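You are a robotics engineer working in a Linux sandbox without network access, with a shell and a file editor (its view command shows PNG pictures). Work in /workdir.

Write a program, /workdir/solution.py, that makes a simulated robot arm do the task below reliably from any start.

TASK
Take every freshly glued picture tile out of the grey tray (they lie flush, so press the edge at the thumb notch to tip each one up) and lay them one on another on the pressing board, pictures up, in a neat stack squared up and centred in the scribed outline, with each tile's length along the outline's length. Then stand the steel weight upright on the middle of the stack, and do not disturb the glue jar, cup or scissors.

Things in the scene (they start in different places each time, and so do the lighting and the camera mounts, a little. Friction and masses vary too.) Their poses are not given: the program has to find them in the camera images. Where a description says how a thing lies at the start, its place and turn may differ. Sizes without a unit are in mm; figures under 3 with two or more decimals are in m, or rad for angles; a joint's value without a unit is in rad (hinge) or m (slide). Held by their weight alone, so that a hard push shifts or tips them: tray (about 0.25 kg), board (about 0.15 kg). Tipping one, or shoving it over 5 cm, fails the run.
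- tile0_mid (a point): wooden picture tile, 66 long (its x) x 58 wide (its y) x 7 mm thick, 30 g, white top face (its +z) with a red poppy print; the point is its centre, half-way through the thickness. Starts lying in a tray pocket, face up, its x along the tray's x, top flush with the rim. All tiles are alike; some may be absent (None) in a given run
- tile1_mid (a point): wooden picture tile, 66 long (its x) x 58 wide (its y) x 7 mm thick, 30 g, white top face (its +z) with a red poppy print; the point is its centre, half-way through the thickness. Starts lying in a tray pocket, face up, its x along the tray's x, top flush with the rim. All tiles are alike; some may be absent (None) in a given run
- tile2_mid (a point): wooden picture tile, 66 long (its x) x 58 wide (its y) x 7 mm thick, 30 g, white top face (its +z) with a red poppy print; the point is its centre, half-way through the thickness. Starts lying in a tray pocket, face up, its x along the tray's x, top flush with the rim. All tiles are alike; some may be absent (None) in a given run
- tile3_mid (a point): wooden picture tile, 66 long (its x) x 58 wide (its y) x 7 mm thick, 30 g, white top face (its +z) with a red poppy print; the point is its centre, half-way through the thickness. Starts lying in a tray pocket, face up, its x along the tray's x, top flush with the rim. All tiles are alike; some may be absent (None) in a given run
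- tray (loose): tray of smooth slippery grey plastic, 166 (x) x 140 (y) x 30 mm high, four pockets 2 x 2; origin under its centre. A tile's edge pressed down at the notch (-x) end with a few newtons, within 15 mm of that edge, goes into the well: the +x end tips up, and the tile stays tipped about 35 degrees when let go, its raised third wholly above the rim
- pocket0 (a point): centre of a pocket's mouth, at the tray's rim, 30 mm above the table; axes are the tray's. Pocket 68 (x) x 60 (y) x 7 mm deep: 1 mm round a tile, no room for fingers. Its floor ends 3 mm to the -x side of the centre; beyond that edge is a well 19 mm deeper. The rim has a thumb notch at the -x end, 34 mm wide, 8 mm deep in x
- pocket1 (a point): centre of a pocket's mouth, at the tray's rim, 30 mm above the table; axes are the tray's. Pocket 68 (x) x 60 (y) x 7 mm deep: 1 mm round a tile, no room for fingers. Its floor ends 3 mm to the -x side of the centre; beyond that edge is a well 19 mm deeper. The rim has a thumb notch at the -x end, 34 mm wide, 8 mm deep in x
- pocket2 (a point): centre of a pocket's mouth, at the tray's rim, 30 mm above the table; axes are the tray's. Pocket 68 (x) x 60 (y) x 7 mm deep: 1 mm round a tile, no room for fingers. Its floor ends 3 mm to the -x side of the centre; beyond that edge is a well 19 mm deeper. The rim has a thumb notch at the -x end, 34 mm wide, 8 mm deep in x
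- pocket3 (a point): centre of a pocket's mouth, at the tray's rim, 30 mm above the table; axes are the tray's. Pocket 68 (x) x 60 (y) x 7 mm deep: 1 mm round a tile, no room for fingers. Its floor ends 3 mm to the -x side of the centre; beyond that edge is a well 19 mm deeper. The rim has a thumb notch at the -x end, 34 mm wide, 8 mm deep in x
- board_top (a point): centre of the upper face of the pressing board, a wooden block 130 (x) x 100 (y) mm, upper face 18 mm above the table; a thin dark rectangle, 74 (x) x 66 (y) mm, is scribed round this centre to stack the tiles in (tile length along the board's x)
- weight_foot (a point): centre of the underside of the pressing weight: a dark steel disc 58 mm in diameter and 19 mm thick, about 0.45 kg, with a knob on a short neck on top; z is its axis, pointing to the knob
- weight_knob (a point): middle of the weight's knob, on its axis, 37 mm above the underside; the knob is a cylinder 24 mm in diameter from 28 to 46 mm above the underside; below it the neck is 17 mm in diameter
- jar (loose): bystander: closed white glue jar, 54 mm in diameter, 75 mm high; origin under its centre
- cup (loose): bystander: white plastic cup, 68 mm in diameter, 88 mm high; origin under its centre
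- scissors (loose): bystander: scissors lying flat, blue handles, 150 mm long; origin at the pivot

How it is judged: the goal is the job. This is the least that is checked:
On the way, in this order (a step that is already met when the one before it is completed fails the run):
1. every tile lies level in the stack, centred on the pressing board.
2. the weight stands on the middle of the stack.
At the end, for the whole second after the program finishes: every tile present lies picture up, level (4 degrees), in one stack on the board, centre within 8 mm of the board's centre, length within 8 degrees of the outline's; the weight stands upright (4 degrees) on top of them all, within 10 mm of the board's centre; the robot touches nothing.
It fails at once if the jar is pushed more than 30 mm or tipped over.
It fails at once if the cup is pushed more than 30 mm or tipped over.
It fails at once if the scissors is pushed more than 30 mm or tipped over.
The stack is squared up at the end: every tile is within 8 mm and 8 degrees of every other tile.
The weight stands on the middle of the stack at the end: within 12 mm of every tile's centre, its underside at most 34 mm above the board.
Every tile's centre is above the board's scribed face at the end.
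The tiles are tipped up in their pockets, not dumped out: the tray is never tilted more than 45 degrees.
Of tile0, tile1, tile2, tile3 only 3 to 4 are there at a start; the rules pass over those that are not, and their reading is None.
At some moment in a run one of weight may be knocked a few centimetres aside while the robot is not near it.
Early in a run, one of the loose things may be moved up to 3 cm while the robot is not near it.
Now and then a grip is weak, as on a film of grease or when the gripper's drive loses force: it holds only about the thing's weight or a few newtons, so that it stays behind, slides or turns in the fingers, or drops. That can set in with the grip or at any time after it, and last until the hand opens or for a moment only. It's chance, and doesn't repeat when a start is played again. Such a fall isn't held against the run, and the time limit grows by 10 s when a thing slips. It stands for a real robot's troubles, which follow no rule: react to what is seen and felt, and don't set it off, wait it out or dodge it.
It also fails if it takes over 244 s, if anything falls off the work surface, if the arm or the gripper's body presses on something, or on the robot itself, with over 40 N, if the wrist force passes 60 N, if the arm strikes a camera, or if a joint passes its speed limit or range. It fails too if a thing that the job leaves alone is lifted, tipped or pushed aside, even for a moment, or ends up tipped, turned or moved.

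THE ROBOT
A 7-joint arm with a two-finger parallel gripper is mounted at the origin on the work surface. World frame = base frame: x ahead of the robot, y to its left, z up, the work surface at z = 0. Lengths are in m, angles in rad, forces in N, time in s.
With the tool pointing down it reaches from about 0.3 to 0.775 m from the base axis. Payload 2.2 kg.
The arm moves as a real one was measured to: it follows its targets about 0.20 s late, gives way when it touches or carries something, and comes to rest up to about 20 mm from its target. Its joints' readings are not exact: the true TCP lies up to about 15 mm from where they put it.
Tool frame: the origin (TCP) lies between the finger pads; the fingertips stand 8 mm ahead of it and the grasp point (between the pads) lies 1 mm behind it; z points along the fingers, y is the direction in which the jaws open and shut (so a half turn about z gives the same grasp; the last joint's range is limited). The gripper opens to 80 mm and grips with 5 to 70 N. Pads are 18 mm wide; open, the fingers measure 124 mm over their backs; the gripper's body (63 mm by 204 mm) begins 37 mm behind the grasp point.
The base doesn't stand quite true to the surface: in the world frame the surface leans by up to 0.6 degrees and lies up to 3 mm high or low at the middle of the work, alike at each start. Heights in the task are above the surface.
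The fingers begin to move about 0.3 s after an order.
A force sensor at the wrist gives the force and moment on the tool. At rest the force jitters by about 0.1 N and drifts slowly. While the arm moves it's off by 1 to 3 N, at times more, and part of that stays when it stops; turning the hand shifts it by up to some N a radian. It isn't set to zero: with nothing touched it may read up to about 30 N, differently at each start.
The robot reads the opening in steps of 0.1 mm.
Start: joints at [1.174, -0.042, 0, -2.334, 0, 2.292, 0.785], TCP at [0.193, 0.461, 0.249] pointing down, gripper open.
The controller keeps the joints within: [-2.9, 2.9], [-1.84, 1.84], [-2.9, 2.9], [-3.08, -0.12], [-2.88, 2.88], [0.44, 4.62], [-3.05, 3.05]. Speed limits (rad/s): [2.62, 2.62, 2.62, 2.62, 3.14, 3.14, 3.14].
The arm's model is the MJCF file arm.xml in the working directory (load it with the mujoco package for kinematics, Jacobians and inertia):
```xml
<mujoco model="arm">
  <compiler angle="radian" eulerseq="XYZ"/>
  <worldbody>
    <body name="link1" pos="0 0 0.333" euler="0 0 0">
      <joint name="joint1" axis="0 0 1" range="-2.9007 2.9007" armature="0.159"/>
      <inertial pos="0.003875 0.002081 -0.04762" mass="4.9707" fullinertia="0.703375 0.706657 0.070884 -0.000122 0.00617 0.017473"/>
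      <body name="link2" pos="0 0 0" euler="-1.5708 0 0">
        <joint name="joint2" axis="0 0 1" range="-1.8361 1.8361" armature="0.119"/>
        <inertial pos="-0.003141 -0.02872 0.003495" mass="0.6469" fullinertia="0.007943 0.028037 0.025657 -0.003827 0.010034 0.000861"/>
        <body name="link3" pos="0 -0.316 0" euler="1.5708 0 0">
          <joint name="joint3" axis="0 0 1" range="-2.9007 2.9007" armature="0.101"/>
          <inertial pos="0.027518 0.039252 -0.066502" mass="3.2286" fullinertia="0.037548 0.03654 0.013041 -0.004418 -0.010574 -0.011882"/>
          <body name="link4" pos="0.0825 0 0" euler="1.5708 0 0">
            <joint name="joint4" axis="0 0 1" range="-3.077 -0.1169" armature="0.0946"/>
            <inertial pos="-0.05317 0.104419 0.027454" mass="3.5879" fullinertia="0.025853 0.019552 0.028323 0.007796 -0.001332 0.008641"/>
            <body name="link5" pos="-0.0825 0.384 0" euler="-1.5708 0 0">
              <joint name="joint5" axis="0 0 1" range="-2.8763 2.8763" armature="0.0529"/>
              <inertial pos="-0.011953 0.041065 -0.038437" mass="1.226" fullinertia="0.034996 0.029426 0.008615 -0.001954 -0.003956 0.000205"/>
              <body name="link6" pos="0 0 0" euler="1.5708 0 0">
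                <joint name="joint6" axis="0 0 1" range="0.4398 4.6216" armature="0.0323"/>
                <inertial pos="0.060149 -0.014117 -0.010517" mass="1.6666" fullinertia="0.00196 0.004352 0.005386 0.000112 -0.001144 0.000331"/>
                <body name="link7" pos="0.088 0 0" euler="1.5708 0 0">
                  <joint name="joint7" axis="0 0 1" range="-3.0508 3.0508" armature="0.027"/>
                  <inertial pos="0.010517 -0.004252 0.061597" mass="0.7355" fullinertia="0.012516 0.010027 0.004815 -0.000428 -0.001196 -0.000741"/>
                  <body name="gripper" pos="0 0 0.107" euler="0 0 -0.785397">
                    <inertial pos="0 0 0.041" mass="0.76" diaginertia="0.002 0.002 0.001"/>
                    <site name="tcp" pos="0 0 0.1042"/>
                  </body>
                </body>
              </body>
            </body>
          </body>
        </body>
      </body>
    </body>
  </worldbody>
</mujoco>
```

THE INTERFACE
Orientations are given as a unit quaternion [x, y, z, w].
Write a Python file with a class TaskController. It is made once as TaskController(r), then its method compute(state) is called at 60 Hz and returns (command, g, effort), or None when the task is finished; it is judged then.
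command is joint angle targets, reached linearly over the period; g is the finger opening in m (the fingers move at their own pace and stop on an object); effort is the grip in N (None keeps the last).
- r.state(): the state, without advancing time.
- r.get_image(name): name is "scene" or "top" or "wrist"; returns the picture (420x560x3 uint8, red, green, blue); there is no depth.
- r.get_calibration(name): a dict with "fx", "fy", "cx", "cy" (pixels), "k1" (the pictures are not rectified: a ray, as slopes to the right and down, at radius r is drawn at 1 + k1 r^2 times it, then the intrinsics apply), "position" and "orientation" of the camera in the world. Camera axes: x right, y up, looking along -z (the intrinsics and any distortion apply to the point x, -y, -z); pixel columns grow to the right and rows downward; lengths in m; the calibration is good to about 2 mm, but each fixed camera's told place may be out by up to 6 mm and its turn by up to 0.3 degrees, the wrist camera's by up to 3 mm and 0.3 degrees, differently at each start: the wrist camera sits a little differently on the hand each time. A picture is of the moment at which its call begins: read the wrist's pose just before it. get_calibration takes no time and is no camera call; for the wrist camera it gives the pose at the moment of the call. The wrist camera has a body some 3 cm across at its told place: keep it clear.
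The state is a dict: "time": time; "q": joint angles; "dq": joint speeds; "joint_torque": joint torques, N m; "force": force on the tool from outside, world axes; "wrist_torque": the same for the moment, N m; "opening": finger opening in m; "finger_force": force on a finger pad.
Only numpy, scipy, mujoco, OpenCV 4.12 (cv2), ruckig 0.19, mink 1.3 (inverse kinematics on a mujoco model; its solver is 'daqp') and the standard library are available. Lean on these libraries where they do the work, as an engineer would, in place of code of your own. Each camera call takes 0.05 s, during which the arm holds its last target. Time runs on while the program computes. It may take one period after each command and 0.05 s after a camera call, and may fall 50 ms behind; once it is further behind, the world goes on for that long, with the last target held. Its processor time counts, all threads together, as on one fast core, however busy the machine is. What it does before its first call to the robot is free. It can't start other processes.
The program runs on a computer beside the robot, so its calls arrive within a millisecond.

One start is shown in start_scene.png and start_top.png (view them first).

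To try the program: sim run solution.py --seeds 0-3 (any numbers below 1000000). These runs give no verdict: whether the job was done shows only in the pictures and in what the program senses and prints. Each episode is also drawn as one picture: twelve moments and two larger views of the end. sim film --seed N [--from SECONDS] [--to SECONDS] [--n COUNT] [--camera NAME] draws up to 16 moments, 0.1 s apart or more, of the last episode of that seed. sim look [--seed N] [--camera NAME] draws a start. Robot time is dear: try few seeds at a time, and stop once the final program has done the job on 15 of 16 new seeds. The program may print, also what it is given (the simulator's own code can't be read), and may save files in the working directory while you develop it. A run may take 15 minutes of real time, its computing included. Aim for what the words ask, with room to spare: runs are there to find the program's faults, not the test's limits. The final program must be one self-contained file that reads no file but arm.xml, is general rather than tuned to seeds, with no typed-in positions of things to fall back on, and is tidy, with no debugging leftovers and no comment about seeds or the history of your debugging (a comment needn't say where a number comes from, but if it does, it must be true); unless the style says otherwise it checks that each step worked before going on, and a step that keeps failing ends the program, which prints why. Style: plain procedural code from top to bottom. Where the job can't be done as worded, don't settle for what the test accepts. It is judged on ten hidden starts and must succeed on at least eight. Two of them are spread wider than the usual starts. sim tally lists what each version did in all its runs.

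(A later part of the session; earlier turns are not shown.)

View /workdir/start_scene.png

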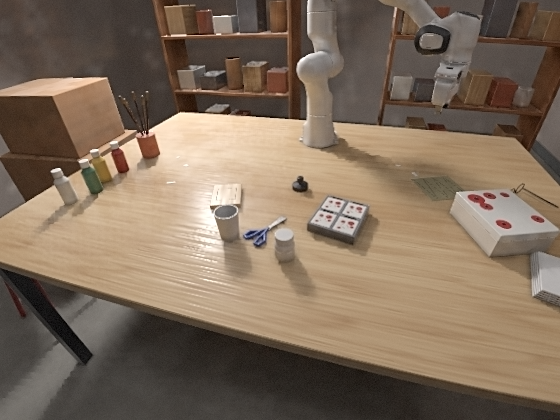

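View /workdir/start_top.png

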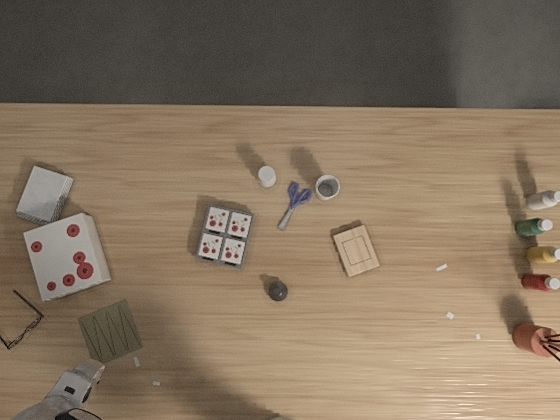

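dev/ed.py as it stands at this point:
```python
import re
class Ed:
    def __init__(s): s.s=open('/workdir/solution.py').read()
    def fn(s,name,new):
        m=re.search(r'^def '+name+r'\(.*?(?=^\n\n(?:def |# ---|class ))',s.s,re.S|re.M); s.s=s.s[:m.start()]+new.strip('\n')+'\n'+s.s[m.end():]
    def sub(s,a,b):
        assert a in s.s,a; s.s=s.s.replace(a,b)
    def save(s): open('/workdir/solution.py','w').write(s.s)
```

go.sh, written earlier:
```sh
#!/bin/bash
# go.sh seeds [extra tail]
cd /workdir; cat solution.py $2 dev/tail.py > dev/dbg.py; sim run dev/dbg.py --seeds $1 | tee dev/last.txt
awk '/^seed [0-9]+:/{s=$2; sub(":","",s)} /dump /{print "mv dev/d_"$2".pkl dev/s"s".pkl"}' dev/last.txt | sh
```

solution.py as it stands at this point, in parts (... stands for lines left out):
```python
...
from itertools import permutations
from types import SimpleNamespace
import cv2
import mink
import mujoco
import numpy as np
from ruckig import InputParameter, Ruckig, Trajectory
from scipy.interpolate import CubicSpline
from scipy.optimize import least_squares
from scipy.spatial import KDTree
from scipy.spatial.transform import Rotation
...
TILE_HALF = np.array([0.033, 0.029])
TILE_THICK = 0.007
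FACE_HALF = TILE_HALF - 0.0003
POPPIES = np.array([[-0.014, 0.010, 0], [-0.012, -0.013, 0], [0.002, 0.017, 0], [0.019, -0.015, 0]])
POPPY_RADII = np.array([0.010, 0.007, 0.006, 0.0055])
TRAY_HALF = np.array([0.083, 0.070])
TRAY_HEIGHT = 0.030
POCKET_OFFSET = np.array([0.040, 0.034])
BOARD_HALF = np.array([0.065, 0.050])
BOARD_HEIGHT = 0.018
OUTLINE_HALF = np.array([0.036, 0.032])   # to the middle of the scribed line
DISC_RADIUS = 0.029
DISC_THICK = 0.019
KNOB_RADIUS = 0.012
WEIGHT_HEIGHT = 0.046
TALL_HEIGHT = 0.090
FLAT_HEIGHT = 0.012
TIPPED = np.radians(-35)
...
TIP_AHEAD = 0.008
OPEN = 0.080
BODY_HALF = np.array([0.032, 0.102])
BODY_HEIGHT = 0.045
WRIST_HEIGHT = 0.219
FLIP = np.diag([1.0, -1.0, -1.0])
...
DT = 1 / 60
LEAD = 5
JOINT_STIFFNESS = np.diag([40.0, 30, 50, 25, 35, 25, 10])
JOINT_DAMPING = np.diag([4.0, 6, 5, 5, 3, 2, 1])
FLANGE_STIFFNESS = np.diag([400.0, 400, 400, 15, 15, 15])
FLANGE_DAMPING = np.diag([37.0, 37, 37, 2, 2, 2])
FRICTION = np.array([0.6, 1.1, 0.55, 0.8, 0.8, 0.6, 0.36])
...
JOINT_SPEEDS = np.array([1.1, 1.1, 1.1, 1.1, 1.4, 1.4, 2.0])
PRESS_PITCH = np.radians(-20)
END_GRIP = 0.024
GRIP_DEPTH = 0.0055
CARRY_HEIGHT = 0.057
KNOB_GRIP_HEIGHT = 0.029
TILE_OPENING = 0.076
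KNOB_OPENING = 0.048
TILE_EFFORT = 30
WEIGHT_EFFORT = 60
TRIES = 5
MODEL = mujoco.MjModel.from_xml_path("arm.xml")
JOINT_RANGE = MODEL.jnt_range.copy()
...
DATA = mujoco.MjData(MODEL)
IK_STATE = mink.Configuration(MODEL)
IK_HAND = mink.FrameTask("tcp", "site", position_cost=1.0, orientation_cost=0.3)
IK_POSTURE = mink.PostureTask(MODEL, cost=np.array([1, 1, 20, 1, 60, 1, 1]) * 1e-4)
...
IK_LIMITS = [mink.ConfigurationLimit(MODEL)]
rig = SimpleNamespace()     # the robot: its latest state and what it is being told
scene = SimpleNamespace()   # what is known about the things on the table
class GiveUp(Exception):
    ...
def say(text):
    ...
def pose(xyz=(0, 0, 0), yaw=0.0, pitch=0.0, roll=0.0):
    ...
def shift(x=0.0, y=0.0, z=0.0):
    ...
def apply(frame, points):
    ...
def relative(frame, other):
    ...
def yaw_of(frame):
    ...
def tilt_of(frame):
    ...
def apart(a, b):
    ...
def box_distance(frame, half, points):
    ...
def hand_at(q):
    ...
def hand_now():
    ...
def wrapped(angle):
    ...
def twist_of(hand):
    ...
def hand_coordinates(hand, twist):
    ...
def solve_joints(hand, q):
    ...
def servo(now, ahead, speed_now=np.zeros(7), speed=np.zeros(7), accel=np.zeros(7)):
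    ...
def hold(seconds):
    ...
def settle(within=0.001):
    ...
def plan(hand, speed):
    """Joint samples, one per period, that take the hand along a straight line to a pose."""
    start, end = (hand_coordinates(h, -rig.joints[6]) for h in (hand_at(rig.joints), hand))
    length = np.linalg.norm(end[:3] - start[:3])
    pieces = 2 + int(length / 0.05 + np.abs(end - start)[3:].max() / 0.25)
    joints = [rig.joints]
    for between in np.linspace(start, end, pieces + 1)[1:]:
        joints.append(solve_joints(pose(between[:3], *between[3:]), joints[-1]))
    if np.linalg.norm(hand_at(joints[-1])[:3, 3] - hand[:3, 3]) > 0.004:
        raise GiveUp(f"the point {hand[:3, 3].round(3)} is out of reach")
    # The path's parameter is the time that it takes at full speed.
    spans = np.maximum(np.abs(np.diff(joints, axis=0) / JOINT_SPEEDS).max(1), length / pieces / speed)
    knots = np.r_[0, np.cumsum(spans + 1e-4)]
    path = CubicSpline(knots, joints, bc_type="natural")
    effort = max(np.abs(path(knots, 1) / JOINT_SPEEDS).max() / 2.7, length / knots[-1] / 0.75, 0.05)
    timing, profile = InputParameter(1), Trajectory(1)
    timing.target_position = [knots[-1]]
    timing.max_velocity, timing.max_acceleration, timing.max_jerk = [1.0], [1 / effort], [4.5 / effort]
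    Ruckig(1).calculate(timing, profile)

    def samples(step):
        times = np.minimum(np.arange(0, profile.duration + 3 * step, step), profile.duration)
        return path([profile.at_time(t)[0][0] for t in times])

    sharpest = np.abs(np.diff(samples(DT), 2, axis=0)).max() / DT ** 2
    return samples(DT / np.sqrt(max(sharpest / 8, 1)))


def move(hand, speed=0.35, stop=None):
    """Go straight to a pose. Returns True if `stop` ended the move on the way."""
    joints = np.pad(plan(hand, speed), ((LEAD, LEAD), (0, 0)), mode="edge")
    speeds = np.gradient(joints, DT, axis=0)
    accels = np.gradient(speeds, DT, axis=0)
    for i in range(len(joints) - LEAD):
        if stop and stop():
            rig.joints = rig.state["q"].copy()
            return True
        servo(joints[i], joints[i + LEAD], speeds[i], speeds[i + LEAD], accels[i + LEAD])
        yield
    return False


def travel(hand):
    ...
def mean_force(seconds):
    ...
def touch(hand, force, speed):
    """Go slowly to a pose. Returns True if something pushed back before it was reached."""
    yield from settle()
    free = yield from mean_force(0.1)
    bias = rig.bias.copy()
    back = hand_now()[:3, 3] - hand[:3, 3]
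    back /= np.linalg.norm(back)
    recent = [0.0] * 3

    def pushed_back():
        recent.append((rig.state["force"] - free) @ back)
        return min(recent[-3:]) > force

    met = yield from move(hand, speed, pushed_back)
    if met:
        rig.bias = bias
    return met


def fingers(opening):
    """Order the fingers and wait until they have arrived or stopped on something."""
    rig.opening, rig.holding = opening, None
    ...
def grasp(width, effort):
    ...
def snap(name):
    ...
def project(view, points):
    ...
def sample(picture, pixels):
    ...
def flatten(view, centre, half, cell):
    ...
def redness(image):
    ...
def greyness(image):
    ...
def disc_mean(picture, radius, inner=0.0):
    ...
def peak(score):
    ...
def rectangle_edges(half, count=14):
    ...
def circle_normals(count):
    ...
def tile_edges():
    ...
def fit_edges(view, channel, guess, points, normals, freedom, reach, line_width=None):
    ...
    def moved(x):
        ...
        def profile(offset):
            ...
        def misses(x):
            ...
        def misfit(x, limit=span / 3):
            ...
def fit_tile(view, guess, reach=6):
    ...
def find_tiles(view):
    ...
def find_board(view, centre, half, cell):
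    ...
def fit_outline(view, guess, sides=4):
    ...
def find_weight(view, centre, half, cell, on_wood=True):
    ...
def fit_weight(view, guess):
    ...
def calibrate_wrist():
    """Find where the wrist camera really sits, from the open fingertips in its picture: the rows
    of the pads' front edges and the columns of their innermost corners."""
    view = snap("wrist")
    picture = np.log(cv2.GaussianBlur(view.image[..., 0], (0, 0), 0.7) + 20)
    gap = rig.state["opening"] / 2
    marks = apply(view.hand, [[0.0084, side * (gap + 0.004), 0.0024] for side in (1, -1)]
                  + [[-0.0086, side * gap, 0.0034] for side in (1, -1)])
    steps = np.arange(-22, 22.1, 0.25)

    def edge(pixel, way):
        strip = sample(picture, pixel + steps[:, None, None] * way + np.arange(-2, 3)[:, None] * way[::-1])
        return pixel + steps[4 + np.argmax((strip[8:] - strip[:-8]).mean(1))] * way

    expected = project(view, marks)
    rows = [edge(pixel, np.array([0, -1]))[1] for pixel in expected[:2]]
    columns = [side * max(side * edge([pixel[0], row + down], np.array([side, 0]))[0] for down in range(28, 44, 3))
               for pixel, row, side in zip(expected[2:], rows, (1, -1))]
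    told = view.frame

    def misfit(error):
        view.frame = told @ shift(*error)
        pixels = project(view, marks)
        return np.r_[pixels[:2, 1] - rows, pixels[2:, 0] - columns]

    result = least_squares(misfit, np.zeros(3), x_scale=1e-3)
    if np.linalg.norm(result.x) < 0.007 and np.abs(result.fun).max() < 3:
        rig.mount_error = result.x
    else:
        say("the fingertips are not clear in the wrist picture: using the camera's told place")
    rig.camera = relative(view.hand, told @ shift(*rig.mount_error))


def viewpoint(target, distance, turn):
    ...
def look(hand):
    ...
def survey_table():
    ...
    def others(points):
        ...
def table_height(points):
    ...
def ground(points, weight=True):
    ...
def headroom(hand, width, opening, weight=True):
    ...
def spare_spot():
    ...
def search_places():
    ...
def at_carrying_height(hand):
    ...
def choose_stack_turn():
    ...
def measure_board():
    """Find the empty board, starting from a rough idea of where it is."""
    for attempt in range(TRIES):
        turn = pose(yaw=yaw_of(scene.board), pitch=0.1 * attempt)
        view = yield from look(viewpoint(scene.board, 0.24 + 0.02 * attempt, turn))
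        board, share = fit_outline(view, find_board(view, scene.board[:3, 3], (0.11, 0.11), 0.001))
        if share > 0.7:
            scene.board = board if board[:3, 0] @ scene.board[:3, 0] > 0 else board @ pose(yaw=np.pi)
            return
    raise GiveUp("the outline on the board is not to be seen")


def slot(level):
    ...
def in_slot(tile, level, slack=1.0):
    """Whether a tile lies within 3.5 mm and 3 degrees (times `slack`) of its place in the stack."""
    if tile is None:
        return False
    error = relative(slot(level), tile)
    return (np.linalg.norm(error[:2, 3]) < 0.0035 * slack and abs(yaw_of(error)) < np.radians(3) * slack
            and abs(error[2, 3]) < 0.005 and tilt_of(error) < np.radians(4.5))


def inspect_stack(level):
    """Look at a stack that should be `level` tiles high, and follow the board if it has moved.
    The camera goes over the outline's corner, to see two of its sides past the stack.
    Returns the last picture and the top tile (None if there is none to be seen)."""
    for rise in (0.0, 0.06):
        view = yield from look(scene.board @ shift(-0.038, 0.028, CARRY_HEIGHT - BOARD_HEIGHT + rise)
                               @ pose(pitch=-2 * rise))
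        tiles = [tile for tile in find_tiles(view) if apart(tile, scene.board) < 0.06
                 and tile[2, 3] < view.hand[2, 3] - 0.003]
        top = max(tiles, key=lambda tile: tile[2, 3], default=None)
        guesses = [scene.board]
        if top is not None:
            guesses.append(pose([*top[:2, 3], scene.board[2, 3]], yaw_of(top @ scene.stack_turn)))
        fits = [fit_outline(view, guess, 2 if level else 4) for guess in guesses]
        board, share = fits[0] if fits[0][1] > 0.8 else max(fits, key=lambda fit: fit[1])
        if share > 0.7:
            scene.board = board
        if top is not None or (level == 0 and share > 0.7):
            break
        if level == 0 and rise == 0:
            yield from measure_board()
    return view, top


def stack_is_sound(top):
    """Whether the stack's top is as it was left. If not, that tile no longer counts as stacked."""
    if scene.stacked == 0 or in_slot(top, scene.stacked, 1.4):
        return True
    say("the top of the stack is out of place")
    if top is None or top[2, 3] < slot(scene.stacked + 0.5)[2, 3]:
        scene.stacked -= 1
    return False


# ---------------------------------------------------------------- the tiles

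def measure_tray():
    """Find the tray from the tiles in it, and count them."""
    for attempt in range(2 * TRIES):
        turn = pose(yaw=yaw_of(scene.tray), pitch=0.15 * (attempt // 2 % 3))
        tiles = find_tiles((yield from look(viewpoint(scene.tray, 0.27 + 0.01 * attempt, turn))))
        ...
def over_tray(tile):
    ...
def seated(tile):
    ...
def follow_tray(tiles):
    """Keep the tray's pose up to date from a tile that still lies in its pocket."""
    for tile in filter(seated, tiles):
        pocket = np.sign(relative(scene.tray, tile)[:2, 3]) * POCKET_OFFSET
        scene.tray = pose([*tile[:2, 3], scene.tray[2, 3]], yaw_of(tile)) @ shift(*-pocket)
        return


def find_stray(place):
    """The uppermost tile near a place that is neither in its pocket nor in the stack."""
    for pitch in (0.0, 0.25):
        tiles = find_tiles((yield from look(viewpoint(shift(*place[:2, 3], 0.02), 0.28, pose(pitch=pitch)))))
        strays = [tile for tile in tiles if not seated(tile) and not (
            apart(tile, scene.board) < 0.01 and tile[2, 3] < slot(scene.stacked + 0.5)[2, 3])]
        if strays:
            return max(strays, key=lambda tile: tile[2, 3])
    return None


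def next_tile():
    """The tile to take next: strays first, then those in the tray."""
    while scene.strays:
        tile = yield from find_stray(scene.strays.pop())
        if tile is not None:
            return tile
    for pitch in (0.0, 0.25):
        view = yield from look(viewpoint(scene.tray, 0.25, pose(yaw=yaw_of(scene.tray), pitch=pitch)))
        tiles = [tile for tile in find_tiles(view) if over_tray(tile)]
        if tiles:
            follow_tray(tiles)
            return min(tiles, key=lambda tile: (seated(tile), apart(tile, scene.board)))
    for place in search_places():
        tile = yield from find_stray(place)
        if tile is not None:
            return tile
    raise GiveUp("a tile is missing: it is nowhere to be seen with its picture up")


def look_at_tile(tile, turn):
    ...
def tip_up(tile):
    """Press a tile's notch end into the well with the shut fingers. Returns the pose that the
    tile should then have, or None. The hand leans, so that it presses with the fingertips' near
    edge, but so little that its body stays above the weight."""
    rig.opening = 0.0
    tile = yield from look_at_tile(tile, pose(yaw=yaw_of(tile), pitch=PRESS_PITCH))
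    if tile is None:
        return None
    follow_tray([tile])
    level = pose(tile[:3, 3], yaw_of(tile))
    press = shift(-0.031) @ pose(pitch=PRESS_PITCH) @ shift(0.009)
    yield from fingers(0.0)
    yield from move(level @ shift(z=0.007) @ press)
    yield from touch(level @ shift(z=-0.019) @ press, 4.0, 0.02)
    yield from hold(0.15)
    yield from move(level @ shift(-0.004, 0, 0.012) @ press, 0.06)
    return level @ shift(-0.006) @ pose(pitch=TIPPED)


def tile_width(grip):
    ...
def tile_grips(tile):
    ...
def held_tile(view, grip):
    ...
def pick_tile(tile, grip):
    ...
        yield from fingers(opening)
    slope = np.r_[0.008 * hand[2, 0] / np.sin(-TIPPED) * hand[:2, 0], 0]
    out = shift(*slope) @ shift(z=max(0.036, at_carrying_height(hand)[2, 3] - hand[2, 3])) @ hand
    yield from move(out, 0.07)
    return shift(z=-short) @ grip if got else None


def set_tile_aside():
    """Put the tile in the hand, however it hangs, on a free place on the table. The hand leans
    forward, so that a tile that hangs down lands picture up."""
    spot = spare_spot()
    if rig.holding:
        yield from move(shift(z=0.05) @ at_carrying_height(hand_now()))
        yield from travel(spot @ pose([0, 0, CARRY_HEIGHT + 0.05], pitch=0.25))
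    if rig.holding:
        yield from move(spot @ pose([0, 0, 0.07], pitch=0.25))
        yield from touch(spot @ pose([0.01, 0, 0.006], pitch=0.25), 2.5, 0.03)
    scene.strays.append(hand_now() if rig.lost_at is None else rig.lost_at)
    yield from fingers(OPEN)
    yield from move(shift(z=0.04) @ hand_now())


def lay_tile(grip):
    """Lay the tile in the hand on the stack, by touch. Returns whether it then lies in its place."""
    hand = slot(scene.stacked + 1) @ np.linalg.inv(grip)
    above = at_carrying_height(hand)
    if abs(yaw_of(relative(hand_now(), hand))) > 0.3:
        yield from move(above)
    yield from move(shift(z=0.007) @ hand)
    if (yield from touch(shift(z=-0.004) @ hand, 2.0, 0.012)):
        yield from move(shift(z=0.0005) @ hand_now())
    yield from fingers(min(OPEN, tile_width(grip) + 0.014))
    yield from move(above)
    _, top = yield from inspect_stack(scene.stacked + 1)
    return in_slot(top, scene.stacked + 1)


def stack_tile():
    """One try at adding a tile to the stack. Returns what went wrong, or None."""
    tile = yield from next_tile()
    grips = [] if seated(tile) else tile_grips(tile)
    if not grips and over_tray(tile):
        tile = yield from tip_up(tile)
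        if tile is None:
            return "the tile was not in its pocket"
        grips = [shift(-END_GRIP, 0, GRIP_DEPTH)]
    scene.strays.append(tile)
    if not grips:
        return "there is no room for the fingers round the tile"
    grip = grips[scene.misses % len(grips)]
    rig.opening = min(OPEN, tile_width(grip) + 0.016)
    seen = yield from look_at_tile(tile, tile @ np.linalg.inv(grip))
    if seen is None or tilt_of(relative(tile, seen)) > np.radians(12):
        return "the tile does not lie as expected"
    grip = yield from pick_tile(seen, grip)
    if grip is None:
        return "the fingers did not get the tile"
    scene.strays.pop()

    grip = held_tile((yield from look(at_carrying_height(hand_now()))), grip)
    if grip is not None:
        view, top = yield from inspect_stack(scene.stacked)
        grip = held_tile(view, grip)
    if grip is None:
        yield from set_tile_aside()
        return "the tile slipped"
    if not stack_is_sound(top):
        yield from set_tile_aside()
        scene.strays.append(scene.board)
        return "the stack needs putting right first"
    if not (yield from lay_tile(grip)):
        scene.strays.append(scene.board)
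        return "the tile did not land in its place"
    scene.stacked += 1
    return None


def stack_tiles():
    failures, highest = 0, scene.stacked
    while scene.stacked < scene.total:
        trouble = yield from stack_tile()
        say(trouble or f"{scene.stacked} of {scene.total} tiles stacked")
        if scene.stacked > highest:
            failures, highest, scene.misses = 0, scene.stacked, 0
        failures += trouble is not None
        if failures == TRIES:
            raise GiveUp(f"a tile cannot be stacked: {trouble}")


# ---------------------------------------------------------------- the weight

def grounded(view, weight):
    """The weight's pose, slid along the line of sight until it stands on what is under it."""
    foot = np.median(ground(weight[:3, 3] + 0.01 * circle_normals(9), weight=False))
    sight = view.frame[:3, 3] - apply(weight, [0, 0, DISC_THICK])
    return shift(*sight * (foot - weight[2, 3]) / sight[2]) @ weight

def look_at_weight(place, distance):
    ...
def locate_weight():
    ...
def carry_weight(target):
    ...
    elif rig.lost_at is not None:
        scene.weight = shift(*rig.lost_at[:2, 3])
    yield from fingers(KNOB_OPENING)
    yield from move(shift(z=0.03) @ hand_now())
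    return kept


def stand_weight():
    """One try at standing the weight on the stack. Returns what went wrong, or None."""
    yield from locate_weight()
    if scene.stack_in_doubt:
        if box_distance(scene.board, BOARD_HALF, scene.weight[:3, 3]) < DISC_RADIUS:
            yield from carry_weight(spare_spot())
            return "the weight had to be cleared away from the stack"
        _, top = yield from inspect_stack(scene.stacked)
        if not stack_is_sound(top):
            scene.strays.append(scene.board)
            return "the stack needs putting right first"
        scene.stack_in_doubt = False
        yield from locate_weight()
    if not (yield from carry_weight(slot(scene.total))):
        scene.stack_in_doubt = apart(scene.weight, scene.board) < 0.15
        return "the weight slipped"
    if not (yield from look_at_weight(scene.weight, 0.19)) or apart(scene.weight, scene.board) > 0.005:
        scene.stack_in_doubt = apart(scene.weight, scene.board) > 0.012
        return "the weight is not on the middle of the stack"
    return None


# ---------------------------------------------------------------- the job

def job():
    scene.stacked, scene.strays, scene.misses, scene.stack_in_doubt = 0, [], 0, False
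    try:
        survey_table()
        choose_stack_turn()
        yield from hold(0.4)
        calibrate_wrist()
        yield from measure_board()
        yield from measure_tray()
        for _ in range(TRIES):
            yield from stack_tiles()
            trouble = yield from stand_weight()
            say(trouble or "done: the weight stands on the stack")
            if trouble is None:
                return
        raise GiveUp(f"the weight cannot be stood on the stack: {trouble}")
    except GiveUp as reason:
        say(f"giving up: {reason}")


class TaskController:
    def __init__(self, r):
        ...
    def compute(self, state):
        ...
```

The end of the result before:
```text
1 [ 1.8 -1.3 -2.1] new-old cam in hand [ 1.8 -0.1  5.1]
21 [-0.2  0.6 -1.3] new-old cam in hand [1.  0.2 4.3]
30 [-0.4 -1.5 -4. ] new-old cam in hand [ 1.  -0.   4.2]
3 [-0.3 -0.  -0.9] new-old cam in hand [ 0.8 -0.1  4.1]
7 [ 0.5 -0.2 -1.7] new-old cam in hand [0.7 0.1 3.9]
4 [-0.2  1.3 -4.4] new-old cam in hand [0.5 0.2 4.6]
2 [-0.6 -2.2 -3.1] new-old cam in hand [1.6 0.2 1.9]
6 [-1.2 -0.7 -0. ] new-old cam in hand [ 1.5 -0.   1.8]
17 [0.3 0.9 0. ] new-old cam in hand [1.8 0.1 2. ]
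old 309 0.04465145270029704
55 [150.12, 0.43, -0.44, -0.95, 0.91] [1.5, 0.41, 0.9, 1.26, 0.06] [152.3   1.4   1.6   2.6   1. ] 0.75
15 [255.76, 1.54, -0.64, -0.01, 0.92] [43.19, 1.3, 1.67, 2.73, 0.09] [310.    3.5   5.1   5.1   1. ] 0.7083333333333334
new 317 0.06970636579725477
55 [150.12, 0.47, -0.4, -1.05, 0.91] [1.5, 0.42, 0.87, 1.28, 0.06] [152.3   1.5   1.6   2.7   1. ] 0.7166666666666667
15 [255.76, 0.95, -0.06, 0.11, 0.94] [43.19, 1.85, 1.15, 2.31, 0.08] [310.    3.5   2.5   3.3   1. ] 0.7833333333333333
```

```bash
cd /workdir; python - <<'E'
import sys,re; sys.path.insert(0,'dev')
from ed import Ed
e=Ed()
e.sub("[0.0084, side * (gap + 0.004), 0.0024]","[0.008, side * (gap + 0.004), 0.001]")
e.sub("[-0.0086, side * gap, 0.0034]","[-0.009, side * gap, 0.002]")
e.fn('move','''
def follow(joints, stop=None):
    """Run through joint samples. Returns the index at which `stop` came true, or None."""
    speeds = np.gradient(joints, DT, axis=0)
    accels = np.gradient(speeds, DT, axis=0)
    for i in range(len(joints) - LEAD):
        if stop and stop():
            return i
        servo(joints[i], joints[i + LEAD], speeds[i], speeds[i + LEAD], accels[i + LEAD])
        yield
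    return None


def move(hand, speed=0.35, stop=None):
    """Go straight to a pose. Returns True if `stop` came true and the arm braked on the way."""
    if np.allclose(hand_at(rig.joints), hand, atol=3e-4):
        return False
    joints = plan(hand, speed)
    stopped = yield from follow(joints, stop)
    if stopped is not None:
        pace = np.r_[0, np.ones(LEAD), np.linspace(1, 0, 20), np.zeros(LEAD)]
        path = CubicSpline(np.arange(len(joints)), joints)
        yield from follow(path(np.minimum(stopped + np.cumsum(pace), len(joints) - 1)))
    return stopped is not None
''')
e.sub('''    return samples(DT / np.sqrt(max(sharpest / 8, 1)))
''','''    return np.pad(samples(DT / np.sqrt(max(sharpest / 8, 1))), ((LEAD, LEAD), (0, 0)), mode="edge")
''')
e.sub('''    met = yield from move(hand, speed, pushed_back)
    if met:
        rig.bias = bias
''','''    met = (yield from follow(plan(hand, speed), pushed_back)) is not None
    if met:
        rig.joints, rig.bias = rig.state["q"].copy(), bias
''')
e.fn('travel','''
def travel(hand, stop=None):
    """Like move, but by a way nearer to the robot if the straight one passes the jar or the cup."""
    here, way = hand_at(rig.joints), []
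    if apart(here, hand) > 0.12 and min(here[2, 3], hand[2, 3]) < TALL_HEIGHT + 0.02:
        line = np.linspace(here[:2, 3], hand[:2, 3], 24)
        in_the_way = scene.tall[KDTree(line).query(scene.tall)[0] < 0.08]
        clear = max(in_the_way[:, 0].min(initial=2.0) - 0.09, 0.48)
        way = [shift(clear - end[0, 3]) @ end for end in (here, hand) if end[0, 3] > clear + 0.005]
    for goal in (*way, hand):
        if (yield from move(goal, stop=stop)):
            return True
    return False
''')
e.fn('inspect_stack','''
def beside_stack(rise=0.0):
    """The hand pose at carrying height that puts the camera over the outline's corner, from
    where it sees two of the outline's sides past the stack."""
    return scene.board @ pose([-0.038, 0.028, CARRY_HEIGHT - BOARD_HEIGHT + rise], pitch=-2 * rise)


def inspect_stack():
    """Look at the stack, and follow the board if it has moved. Returns the uppermost tile on the
    board, or None."""
    for rise in (0.0, 0.05):
        view = yield from look(beside_stack(rise))
        tiles = [tile for tile in find_tiles(view) if apart(tile, scene.board) < 0.05
                 and tile[2, 3] < view.hand[2, 3] - 0.003]
        top = max(tiles, key=lambda tile: tile[2, 3], default=None)
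        bare = top is None and scene.stacked == 0
        board, share = fit_outline(view, scene.board, 4 if bare else 2)
        if share < 0.8 and top is not None:
            under_top = pose([*top[:2, 3], scene.board[2, 3]], yaw_of(top @ scene.stack_turn))
            board, share = max((board, share), fit_outline(view, under_top, 2), key=lambda fit: fit[1])
        if share > 0.7:
            scene.board = board
        if top is not None or (bare and share > 0.7):
            return top
    if scene.stacked == 0 and (yield from measure_board()):
        scene.board = fit_outline((yield from look(beside_stack())), scene.board)[0]
    return None
''')
e.fn('stack_is_sound','''
def count_stack(top):
    """Count the stacked tiles from the height of the top one, which itself counts only if it is
    in place. A tile that was passed before is allowed a little more. Returns whether it counts."""
    if top is None:
        sound, scene.stacked = scene.stacked == 0, max(scene.stacked - 1, 0)
        return sound
    level = int(np.clip(round((top[2, 3] - scene.board[2, 3]) / TILE_THICK), 1, scene.total))
    sound = in_slot(top, level, 1.4 if level <= scene.stacked else 1.0)
    scene.stacked = level if sound else min(scene.stacked, level - 1)
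    return sound
''')
e.sub('''    """Find the empty board, starting from a rough idea of where it is."""
    for attempt in range(TRIES):''','''    """Find the empty board, starting from a rough idea of where it is. Returns success."""
    for attempt in range(3):''')
e.sub('''board @ pose(yaw=np.pi)
            return
    raise GiveUp("the outline on the board is not to be seen")''','''board @ pose(yaw=np.pi)
            return True
    return False''')
e.sub('''        yield from measure_board()
        yield from measure_tray()''','''        if not (yield from measure_board()):
            raise GiveUp("the outline on the board is not to be seen")
        yield from measure_tray()''')
e.sub('''    if tile is None:
        return False
    error = relative(slot(level), tile)''','''    error = relative(slot(level), tile)''')
e.sub("            and abs(error[2, 3]) < 0.005 and tilt_of(error) < np.radians(4.5))","            and tilt_of(error) < np.radians(5))")
e.fn('find_stray','''
def find_stray(place):
    """The uppermost tile near a place that is neither in its pocket nor on the stack. Any others
    are noted for later."""
    for pitch in (0.0, -0.3):
        tiles = find_tiles((yield from look(viewpoint(shift(*place[:2, 3], 0.02), 0.28, pose(pitch=pitch)))))
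        strays = sorted((tile for tile in tiles if not seated(tile) and apart(tile, scene.board) > 0.012),
                        key=lambda tile: tile[2, 3])
        if strays:
            scene.strays = [other for other in scene.strays
                            if min(apart(other, tile) for tile in strays) > 0.04] + strays[:-1]
            return strays[-1]
    return None


def misplaced_on_stack():
    """After a mishap near the stack: the tile that has to come off it, or None."""
    if not scene.stack_in_doubt:
        return None
    top = yield from inspect_stack()
    scene.stack_in_doubt = not count_stack(top)
    if scene.stack_in_doubt and top is None:
        scene.strays.append(scene.board)
    return top if scene.stack_in_doubt else None
''')
e.sub('''    """The tile to take next: strays first, then those in the tray."""
''','''    """The tile to take next: strays first, then those in the tray."""
''')
e.sub("    for pitch in (0.0, 0.25):\n        view","    for pitch in (0.0, -0.25):\n        view")
e.sub('''def set_tile_aside():''','''def carry_tile(hand, grip):
    """Take the tile in the hand to a pose, stopping for a look at it whenever the fingers' force
    changes. Returns its pose in the hand, or None if it is gone or has turned."""
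    stopped = True
    while stopped and grip is not None:
        squeeze = rig.state["finger_force"]
        stopped = rig.holding and (yield from travel(
            hand, lambda: abs(rig.state["finger_force"] - squeeze) > 0.4 * TILE_EFFORT))
        yield from settle(0.004)
        grip = held_tile(snap("wrist"), grip)
    return grip


def set_tile_aside():''')
e.fn('set_tile_aside','''
def set_tile_aside():
    """Put the tile in the hand, however it hangs, on a free place on the table, or note where it
    fell. The hand leans forward, so that a tile that hangs down lands picture up."""
    spot = spare_spot()
    for hand in (shift(z=0.05) @ at_carrying_height(hand_now()),
                 spot @ pose([0, 0, CARRY_HEIGHT + 0.05], pitch=0.25), spot @ pose([0, 0, 0.07], pitch=0.25)):
        if rig.holding:
            yield from travel(hand)
    if rig.holding:
        yield from touch(spot @ pose([0.01, 0, 0.006], pitch=0.25), 2.5, 0.03)
    scene.strays.append((hand_now() if rig.holding else rig.lost_at) @ shift(-0.015))
    scene.stack_in_doubt |= apart(scene.strays[-1], scene.board) < 0.12
    yield from fingers(OPEN)
    yield from move(shift(z=0.02) @ at_carrying_height(hand_now()))
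''')
e.fn('lay_tile','''
def lay_tile(grip):
    """Lay the tile in the hand on the stack, by touch. Returns False if it slipped on the way."""
    place = slot(scene.stacked + 1)
    hand = place @ np.linalg.inv(grip)
    above = at_carrying_height(hand)
    if abs(yaw_of(relative(hand_now(), hand))) > 0.3:
        grip = yield from carry_tile(above, grip)
    grip = yield from carry_tile(shift(z=0.008) @ hand, grip)
    if grip is None:
        return False
    if (yield from touch(shift(z=-0.004) @ place @ np.linalg.inv(grip), 2.0, 0.012)):
        yield from move(shift(z=0.0005) @ hand_now())
    yield from fingers(min(OPEN, tile_width(grip) + 0.014))
    yield from move(above)
    return True
''')
e.fn('stack_tile','''
def stack_tile(tile):
    """One try at adding a tile to the stack. Returns what went wrong, or None."""
    grips = [] if seated(tile) else tile_grips(tile)
    if not grips and over_tray(tile):
        tile = yield from tip_up(tile)
        if tile is None:
            return "the tile was not in its pocket"
        grips = [shift(-END_GRIP, 0, GRIP_DEPTH)]
    if not grips:
        return "there is no room for the fingers round the tile"
    grip = grips[scene.misses % len(grips)]
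    rig.opening = min(OPEN, tile_width(grip) + 0.016)
    seen = yield from look_at_tile(tile, tile @ np.linalg.inv(grip))
    if seen is None or tilt_of(relative(tile, seen)) > np.radians(12):
        scene.strays.append(tile)
        return "the tile does not lie as expected"
    grip = yield from pick_tile(seen, grip)
    if grip is None:
        scene.strays.append(seen)
        return "the fingers did not get the tile"

    grip = yield from carry_tile(at_carrying_height(hand_now()), grip)
    grip = yield from carry_tile(beside_stack(), grip)
    if grip is not None and not count_stack((yield from inspect_stack())):
        scene.stack_in_doubt = True
        yield from set_tile_aside()
        return "the stack needs putting right first"
    if grip is None or not (yield from lay_tile(grip)):
        yield from set_tile_aside()
        return "the tile slipped"

    scene.stacked += 1
    wanted = scene.stacked
    top = yield from inspect_stack()
    scene.stacked -= 1
    scene.stack_in_doubt = not count_stack(top)
    if scene.stacked < wanted:
        scene.strays.append(scene.board @ shift(-0.02))
        return "the tile did not land in its place"
    return None
''')
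e.fn('stack_tiles','''
def stack_tiles():
    failures, highest = 0, scene.stacked
    while True:
        tile = yield from misplaced_on_stack()
        if scene.stacked == scene.total:
            return
        trouble = yield from stack_tile((yield from next_tile()) if tile is None else tile)
        say(trouble or f"{scene.stacked} of {scene.total} tiles stacked")
        if scene.stacked > highest:
            failures, highest, scene.misses = 0, scene.stacked, 0
        failures += trouble is not None
        if failures == TRIES:
            raise GiveUp(f"a tile cannot be stacked: {trouble}")
''')
e.sub('''    scene.stacked += 1
    wanted = scene.stacked
    top = yield from inspect_stack()
    scene.stacked -= 1
    scene.stack_in_doubt = not count_stack(top)
    if scene.stacked < wanted:
        scene.strays.append(scene.board @ shift(-0.02))
        return "the tile did not land in its place"
''','''    before = scene.stacked
    scene.stack_in_doubt = not count_stack((yield from inspect_stack()))
    if scene.stacked <= before:
        if not scene.stack_in_doubt:
            scene.strays.append(scene.board)
        return "the tile did not land in its place"
''')
e.fn('stand_weight','''
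def stand_weight():
    """One try at standing the weight on the stack. Returns what went wrong, or None."""
    yield from locate_weight()
    if not (yield from carry_weight(slot(scene.total))):
        trouble = "the weight slipped"
        yield from locate_weight()
    elif (yield from look_at_weight(scene.weight, 0.19)) and apart(scene.weight, scene.board) < 0.005:
        return None
    else:
        trouble = "the weight is not on the middle of the stack"
        yield from locate_weight()
        if apart(scene.weight, scene.board) < 0.012:
            return trouble
    scene.stack_in_doubt = apart(scene.weight, scene.board) < 0.15
    for _ in range(TRIES):
        if box_distance(scene.board, BOARD_HALF, scene.weight[:3, 3]) > DISC_RADIUS:
            return trouble
        yield from carry_weight(spare_spot())
        yield from locate_weight()
    raise GiveUp("the weight cannot be cleared off the board to check the stack")
''')
e.save()
t=open('dev/tail.py').read().replace("def move(hand, speed=0.35, stop=None):","_touch = touch\ndef touch(hand, force, speed):\n    t0 = rig.state['time']\n    out = yield from _touch(hand, force, speed)\n    _moves.append((t0, rig.state['time'], hand, hand_now(), 'touch %s' % out, speed))\n    return out\ndef move(hand, speed=0.35, stop=None):")
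open('dev/tail.py','w').write(t)
E
sed -n '/^# -* the weight/,$p' solution.py
```

```text
# ---------------------------------------------------------------- the weight

def grounded(view, weight):
    """The weight's pose, slid along the line of sight until it stands on what is under it."""
    foot = np.median(ground(weight[:3, 3] + 0.01 * circle_normals(9), weight=False))
    sight = view.frame[:3, 3] - apply(weight, [0, 0, DISC_THICK])
    return shift(*sight * (foot - weight[2, 3]) / sight[2]) @ weight


def look_at_weight(place, distance):
    """Look for the weight near a place. Returns whether it was found."""
    place = shift(*place[:2, 3], ground(place[None, :3, 3], weight=False)[0])
    view = yield from look(viewpoint(place, distance, pose()))
    rough = find_weight(view, place[:3, 3], (0.36 * distance, 0.55 * distance), 0.0015, on_wood=False)
    if rough is None:
        return False
    weight, share = fit_weight(view, grounded(view, rough))
    if share > 0.45:
        scene.weight = grounded(view, weight)
    return share > 0.45


def locate_weight():
    for place in (scene.weight, *search_places()):
        if (yield from look_at_weight(place, 0.30)) and (yield from look_at_weight(scene.weight, 0.20)):
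            return
    raise GiveUp("the weight is not to be seen standing anywhere")


def carry_weight(target):
    """Take the weight by its knob and stand it on a target. Returns whether it stayed in the hand."""
    knob = scene.weight @ shift(z=KNOB_GRIP_HEIGHT)
    hand = max((knob @ pose(yaw=yaw) for yaw in (0.0, 0.5, -0.5, 1.0, -1.0, 1.5)),
               key=lambda hand: min(headroom(hand, 2 * KNOB_RADIUS, KNOB_OPENING, weight=False), 0.005))
    yield from fingers(KNOB_OPENING)
    yield from move(shift(z=0.026) @ hand)
    if (yield from touch(hand, 3.5, 0.04)):
        yield from move(shift(z=0.004) @ hand_now())
    yield from settle()
    held_at = hand_now()[2, 3] - scene.weight[2, 3]
    high = max(slot(scene.total)[2, 3], scene.weight[2, 3]) + 0.016 + held_at
    if not (yield from grasp(2 * KNOB_RADIUS, WEIGHT_EFFORT)):
        yield from fingers(KNOB_OPENING)
    yield from move(pose([*hand[:2, 3], high], yaw_of(hand)), 0.12)
    if rig.holding:
        yield from travel(pose([*target[:2, 3], high], yaw_of(hand)))
    if rig.holding:
        yield from move(pose(target[:3, 3] + [0, 0, held_at + 0.016], yaw_of(hand)))
        yield from touch(pose(target[:3, 3] + [0, 0, held_at - 0.007], yaw_of(hand)), 3.5, 0.015)
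    kept = rig.holding is not None
    if kept:
        scene.weight = shift(*target[:3, 3])
    elif rig.lost_at is not None:
        scene.weight = shift(*rig.lost_at[:2, 3])
    yield from fingers(KNOB_OPENING)
    yield from move(shift(z=0.03) @ hand_now())
    return kept


def stand_weight():
    """One try at standing the weight on the stack. Returns what went wrong, or None."""
    yield from locate_weight()
    if not (yield from carry_weight(slot(scene.total))):
        trouble = "the weight slipped"
        yield from locate_weight()
    elif (yield from look_at_weight(scene.weight, 0.19)) and apart(scene.weight, scene.board) < 0.005:
        return None
    else:
        trouble = "the weight is not on the middle of the stack"
        yield from locate_weight()
        if apart(scene.weight, scene.board) < 0.012:
            return trouble
    scene.stack_in_doubt = apart(scene.weight, scene.board) < 0.15
    for _ in range(TRIES):
        if box_distance(scene.board, BOARD_HALF, scene.weight[:3, 3]) > DISC_RADIUS:
            return trouble
        yield from carry_weight(spare_spot())
        yield from locate_weight()
    raise GiveUp("the weight cannot be cleared off the board to check the stack")


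# ---------------------------------------------------------------- the job

def job():
    scene.stacked, scene.strays, scene.misses, scene.stack_in_doubt = 0, [], 0, False
    try:
        survey_table()
        choose_stack_turn()
        yield from hold(0.4)
        calibrate_wrist()
        if not (yield from measure_board()):
            raise GiveUp("the outline on the board is not to be seen")
        yield from measure_tray()
        for _ in range(TRIES):
            yield from stack_tiles()
            trouble = yield from stand_weight()
            say(trouble or "done: the weight stands on the stack")
            if trouble is None:
                return
        raise GiveUp(f"the weight cannot be stood on the stack: {trouble}")
    except GiveUp as reason:
        say(f"giving up: {reason}")


class TaskController:
    def __init__(self, r):
        rig.robot, rig.state = r, r.state()
        rig.joints = np.array(rig.state["q"])
        rig.bias, rig.mount_error = np.zeros(7), np.zeros(3)
        rig.opening, rig.effort = OPEN, TILE_EFFORT
        rig.holding, rig.lost_at = None, None
        self.steps = job()

    def compute(self, state):
        rig.state = state
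        for _ in self.steps:
            return rig.command, rig.opening, rig.effort
        return None
```

```bash
cd /workdir; python - <<'E'
import sys,re; sys.path.insert(0,'dev')
from ed import Ed
e=Ed()
i=e.s.index('def inspect_stack'); j=e.s.index('# ---------------------------------------------------------------- the tiles')
e.s=e.s[:i]+'''def look_at_board(rise):
    """Look at the board and follow it if it has moved. Returns the uppermost tile on it (or None)
    and whether the outline is seen to be empty."""
    view = yield from look(beside_stack(rise))
    tiles = [tile for tile in find_tiles(view)
             if apart(tile, scene.board) < 0.05 and tile[2, 3] < view.hand[2, 3] - 0.003]
    top = max(tiles, key=lambda tile: tile[2, 3], default=None)
    middle, _ = flatten(view, scene.board[:3, 3], (0.022, 0.022), 0.001)
    bare = top is None and (redness(middle) > 0.2).mean() < 0.01
    board, share = fit_outline(view, scene.board, 4 if bare else 2)
    if share < 0.8 and top is not None:
        under_top = pose([*top[:2, 3], scene.board[2, 3]], yaw_of(top @ scene.stack_turn))
        board, share = max((board, share), fit_outline(view, under_top, 2), key=lambda fit: fit[1])
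    if share > 0.7:
        scene.board = board
    return top, bare and share > 0.7


def inspect_stack():
    """Count the stacked tiles from the height of the top one, which itself counts only if it is
    in place; one that has passed before is allowed a little more. Returns that tile, or None,
    and sets whether the stack is in doubt."""
    scene.stack_in_doubt = True
    for rise in (0.0, 0.05, 0.0, 0.1):
        top, empty = yield from look_at_board(rise)
        if empty:
            scene.stacked, scene.stack_in_doubt = 0, False
        elif top is not None:
            level = int(np.clip(round((top[2, 3] - scene.board[2, 3]) / TILE_THICK), 1, scene.total))
            scene.stack_in_doubt = not in_slot(top, level, 1.4 if level <= scene.stacked else 1.0)
            scene.stacked = min(scene.stacked, level - 1) if scene.stack_in_doubt else level
        else:
            if rise == 0.05:
                yield from measure_board()
            continue
        return top
    return None


'''+e.s[j:]
e.fn('misplaced_on_stack','''
def misplaced_on_stack():
    """After a mishap near the stack: the tile that has to come off it, or None."""
    if not scene.stack_in_doubt:
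        return None
    top = yield from inspect_stack()
    if not scene.stack_in_doubt:
        return None
    if top is None:
        top = yield from find_stray(scene.board)
    if top is None:
        raise GiveUp("the top of the stack cannot be made out")
    return top
''')
e.sub('''    if grip is not None and not count_stack((yield from inspect_stack())):
        scene.stack_in_doubt = True
        yield from set_tile_aside()
        return "the stack needs putting right first"
''','''    if grip is not None:
        yield from inspect_stack()
        if scene.stack_in_doubt:
            yield from set_tile_aside()
            return "the stack needs putting right first"
''')
e.sub("    scene.stack_in_doubt = not count_stack((yield from inspect_stack()))\n","    yield from inspect_stack()\n")
e.sub('''"""Find the empty board, starting from a rough idea of where it is. Returns success."""
    for attempt in range(3):''','''"""Find the board, starting from a rough idea of where it is. Returns success."""
    for attempt in range(2):''')
e.sub("pitch=0.1 * attempt)\n        view = yield from look(viewpoint(scene.board, 0.24 + 0.02 * attempt, turn))","pitch=-0.2 * attempt)\n        view = yield from look(viewpoint(scene.board, 0.24 + 0.05 * attempt, turn))")
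e.save()
E
dev/go.sh 5,8,22,25,26,27 dev/drop_tail.py
```

```text
seed 5: ran (204.91 s, 1.88 s of it while the program computed)
  peaks (forces smoothed over 0.04 s; joint_speed as a share of its limit): {'wrist_N': 5.52, 'joint_speed': 0.65}
  printed:
      25.5 s  slot 1 [2.2, 1.5, 1.8, -0.1, -1.4, -1.0]
      25.5 s  1 of 4 tiles stacked
      47.6 s  slot 2 [2.6, 1.2, 1.3, -0.1, -1.9, -1.6]
      47.6 s  2 of 4 tiles stacked
      63.3 s  INJECT drop at [552. -60.  62.]
      65.6 s  the tile slipped
      75.8 s  INJECT drop at [540.  94.  59.]
      78.0 s  the tile slipped
      96.3 s  slot 3 [2.4, 0.5, 0.9, -0.0, -1.4, -1.3]
      96.3 s  3 of 4 tiles stacked
     108.8 s  INJECT drop at [ 443. -363.   50.]
     112.4 s  the tile slipped
     136.9 s  slot 4 [-0.3, -4.1, 1.0, 1.1, -1.3, -1.4]
     136.9 s  the tile did not land in its place
     137.2 s  slot 4 [-0.3, -4.1, 1.0, 1.1, -1.3, -1.4]
     152.4 s  the stack needs putting right first
     153.6 s  slot 3 [2.3, -7.1, 0.9, -0.6, -1.4, -1.2]
     165.2 s  slot 3 [1.4, 1.7, 0.8, -0.2, -1.5, -1.4]
     165.2 s  3 of 4 tiles stacked
     180.4 s  slot 4 [1.3, 1.3, 1.3, 0.1, -1.7, -1.7]
     180.4 s  4 of 4 tiles stacked
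     191.5 s  the weight slipped
     203.1 s  done: the weight stands on the stack
    weight err [2.1, -1.0, 28.0] turn 0.0 min shares {'outline': 0.91, 'weight': 0.44, 'held': 0.2}
    dump 2158584 mount [-0.97  2.14 -1.65]
seed 8: ran (94.02 s, 1.22 s of it while the program computed)
  peaks (forces smoothed over 0.04 s; joint_speed as a share of its limit): {'wrist_N': 5.51, 'joint_speed': 0.45}
  printed:
      23.1 s  INJECT drop at [ 620. -200.   32.]
      26.6 s  slot 1 [1.4, 2.7, 0.7, 2.4, -1.0, -2.7]
      26.6 s  1 of 3 tiles stacked
      47.6 s  slot 2 [0.9, 1.6, 0.2, -0.0, -1.0, -1.9]
      47.6 s  2 of 3 tiles stacked
      62.9 s  INJECT drop at [ 557. -139.   62.]
      65.1 s  the tile slipped
      76.9 s  INJECT drop at [ 597. -198.   39.]
      79.3 s  slot 3 [1.5, 1.3, 0.2, 0.1, -1.1, -2.1]
      79.3 s  3 of 3 tiles stacked
      92.4 s  done: the weight stands on the stack
    weight err [-0.2, -2.2, 21.0] turn 0.0 min shares {'outline': 0.82, 'weight': 0.85, 'held': 0.28}
    dump 2157748 mount [ 0.94 -1.04  0.1 ]
seed 22: ran (152.25 s, 1.7 s of it while the program computed)
  peaks (forces smoothed over 0.04 s; joint_speed as a share of its limit): {'wrist_N': 6.01, 'joint_speed': 0.65}
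  printed:
      20.0 s  INJECT drop at [630. 125.  62.]
      22.3 s  the tile slipped
      33.6 s  INJECT drop at [576. 137.  62.]
      36.1 s  the tile slipped
      46.2 s  the tile slipped
      58.6 s  INJECT drop at [664. 149.  62.]
      60.9 s  the tile slipped
      63.2 s  slot 1 [-1.4, -0.5, -0.0, 2.7, 1.0, 2.0]
      89.6 s  slot 2 [-3.2, -0.6, -0.2, 0.1, 1.9, 1.5]
      89.6 s  2 of 4 tiles stacked
     113.5 s  slot 3 [-3.2, -1.1, -0.4, 0.9, 1.6, 1.9]
     113.5 s  3 of 4 tiles stacked
     137.2 s  slot 4 [-2.4, -0.8, -0.1, 0.5, 2.0, 2.0]
     137.2 s  4 of 4 tiles stacked
     150.4 s  done: the weight stands on the stack
    weight err [-1.3, -1.0, 28.0] turn 180.0 min shares {'outline': 0.64, 'weight': 0.9, 'held': 0.1}
    dump 2158177 mount [-0.62 -0.98 -1.58]
seed 25: ran (136.59 s, 2.11 s of it while the program computed)
  peaks (forces smoothed over 0.04 s; joint_speed as a share of its limit): {'wrist_N': 5.75, 'joint_speed': 0.5}
  printed:
      27.7 s  slot 1 [1.6, 2.3, 1.6, 0.4, -1.5, -1.6]
      27.7 s  1 of 4 tiles stacked
      39.7 s  INJECT drop at [522.  69.  39.]
      43.1 s  the tile slipped
      55.4 s  INJECT drop at [ 450. -268.   45.]
      57.8 s  the tile slipped
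      58.8 s  slot 2 [1.4, 1.3, 0.1, -0.2, -0.4, -1.0]
      75.0 s  INJECT drop at [635.  81.  79.]
      78.0 s  the tile slipped
     101.3 s  slot 3 [0.7, 1.7, -0.2, 0.1, -0.2, -0.5]
     101.3 s  3 of 4 tiles stacked
     122.5 s  slot 4 [1.3, 1.4, 0.0, 0.1, -0.7, -0.5]
     122.5 s  4 of 4 tiles stacked
     134.9 s  done: the weight stands on the stack
    weight err [-1.3, -1.2, 28.0] turn 0.0 min shares {'outline': 0.96, 'weight': 0.81, 'held': 0.13}
    dump 2158014 mount [ 1.64 -1.84 -1.02]
seed 26: ran (148.21 s, 2.14 s of it while the program computed)
  peaks (forces smoothed over 0.04 s; joint_speed as a share of its limit): {'wrist_N': 6.19, 'joint_speed': 0.45}
  printed:
      19.9 s  INJECT drop at [562. -90.  61.]
      22.3 s  the tile slipped
      23.2 s  slot 1 [-40.4, 15.8, -1.1, -0.1, -0.5, -1.3]
      34.9 s  slot 1 [1.2, 0.6, -0.4, -0.0, -1.1, -1.4]
      34.9 s  1 of 4 tiles stacked
      49.6 s  INJECT drop at [679. 103.  45.]
      53.2 s  the tile slipped
      69.5 s  the tile slipped
      78.0 s  INJECT drop at [568. 224.  60.]
      80.2 s  the tile slipped
      93.9 s  slot 2 [1.9, 0.8, -0.4, -0.4, -1.1, -1.3]
      93.9 s  2 of 4 tiles stacked
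     113.7 s  slot 3 [0.5, 1.3, -0.7, -0.0, -1.3, -1.7]
     113.7 s  3 of 4 tiles stacked
     134.0 s  slot 4 [0.6, 1.2, -0.5, 0.5, -1.6, -1.7]
     134.0 s  4 of 4 tiles stacked
     146.5 s  done: the weight stands on the stack
    weight err [0.3, -2.0, 28.0] turn 0.0 min shares {'outline': 0.73, 'weight': 0.69, 'held': 0.13}
    dump 2158995 mount [ 0.47 -2.62 -0.37]
seed 27: ran (119.22 s, 1.5 s of it while the program computed)
  peaks (forces smoothed over 0.04 s; joint_speed as a share of its limit): {'wrist_N': 6.47, 'joint_speed': 0.45}
  printed:
      29.6 s  slot 1 [1.2, 0.8, 0.3, -0.2, -1.2, -2.0]
      29.6 s  1 of 3 tiles stacked
      44.2 s  the tile slipped
      57.6 s  INJECT drop at [717.  83.  40.]
      61.1 s  slot 2 [2.8, 1.3, 0.2, -0.1, -1.4, -1.8]
      61.1 s  2 of 3 tiles stacked
      74.9 s  INJECT drop at [ 499. -191.   71.]
      78.2 s  the tile slipped
     104.2 s  slot 3 [2.4, 1.7, 0.4, -0.3, -1.2, -2.3]
     104.2 s  3 of 3 tiles stacked
     117.6 s  done: the weight stands on the stack
    weight err [-0.5, -1.8, 21.0] turn 0.0 min shares {'outline': 0.23, 'weight': 0.83, 'held': 0.23}
    dump 2159020 mount [-1.83  0.29 -1.56]
seed 5 drawn, picture: /workdir/pics/film_18_5.png
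seed 8 drawn, picture: /workdir/pics/film_18_8.png
seed 22 drawn, picture: /workdir/pics/film_18_22.png
seed 25 drawn, picture: /workdir/pics/film_18_25.png
seed 26 drawn, picture: /workdir/pics/film_18_26.png
seed 27 drawn, picture: /workdir/pics/film_18_27.png
6 run
```

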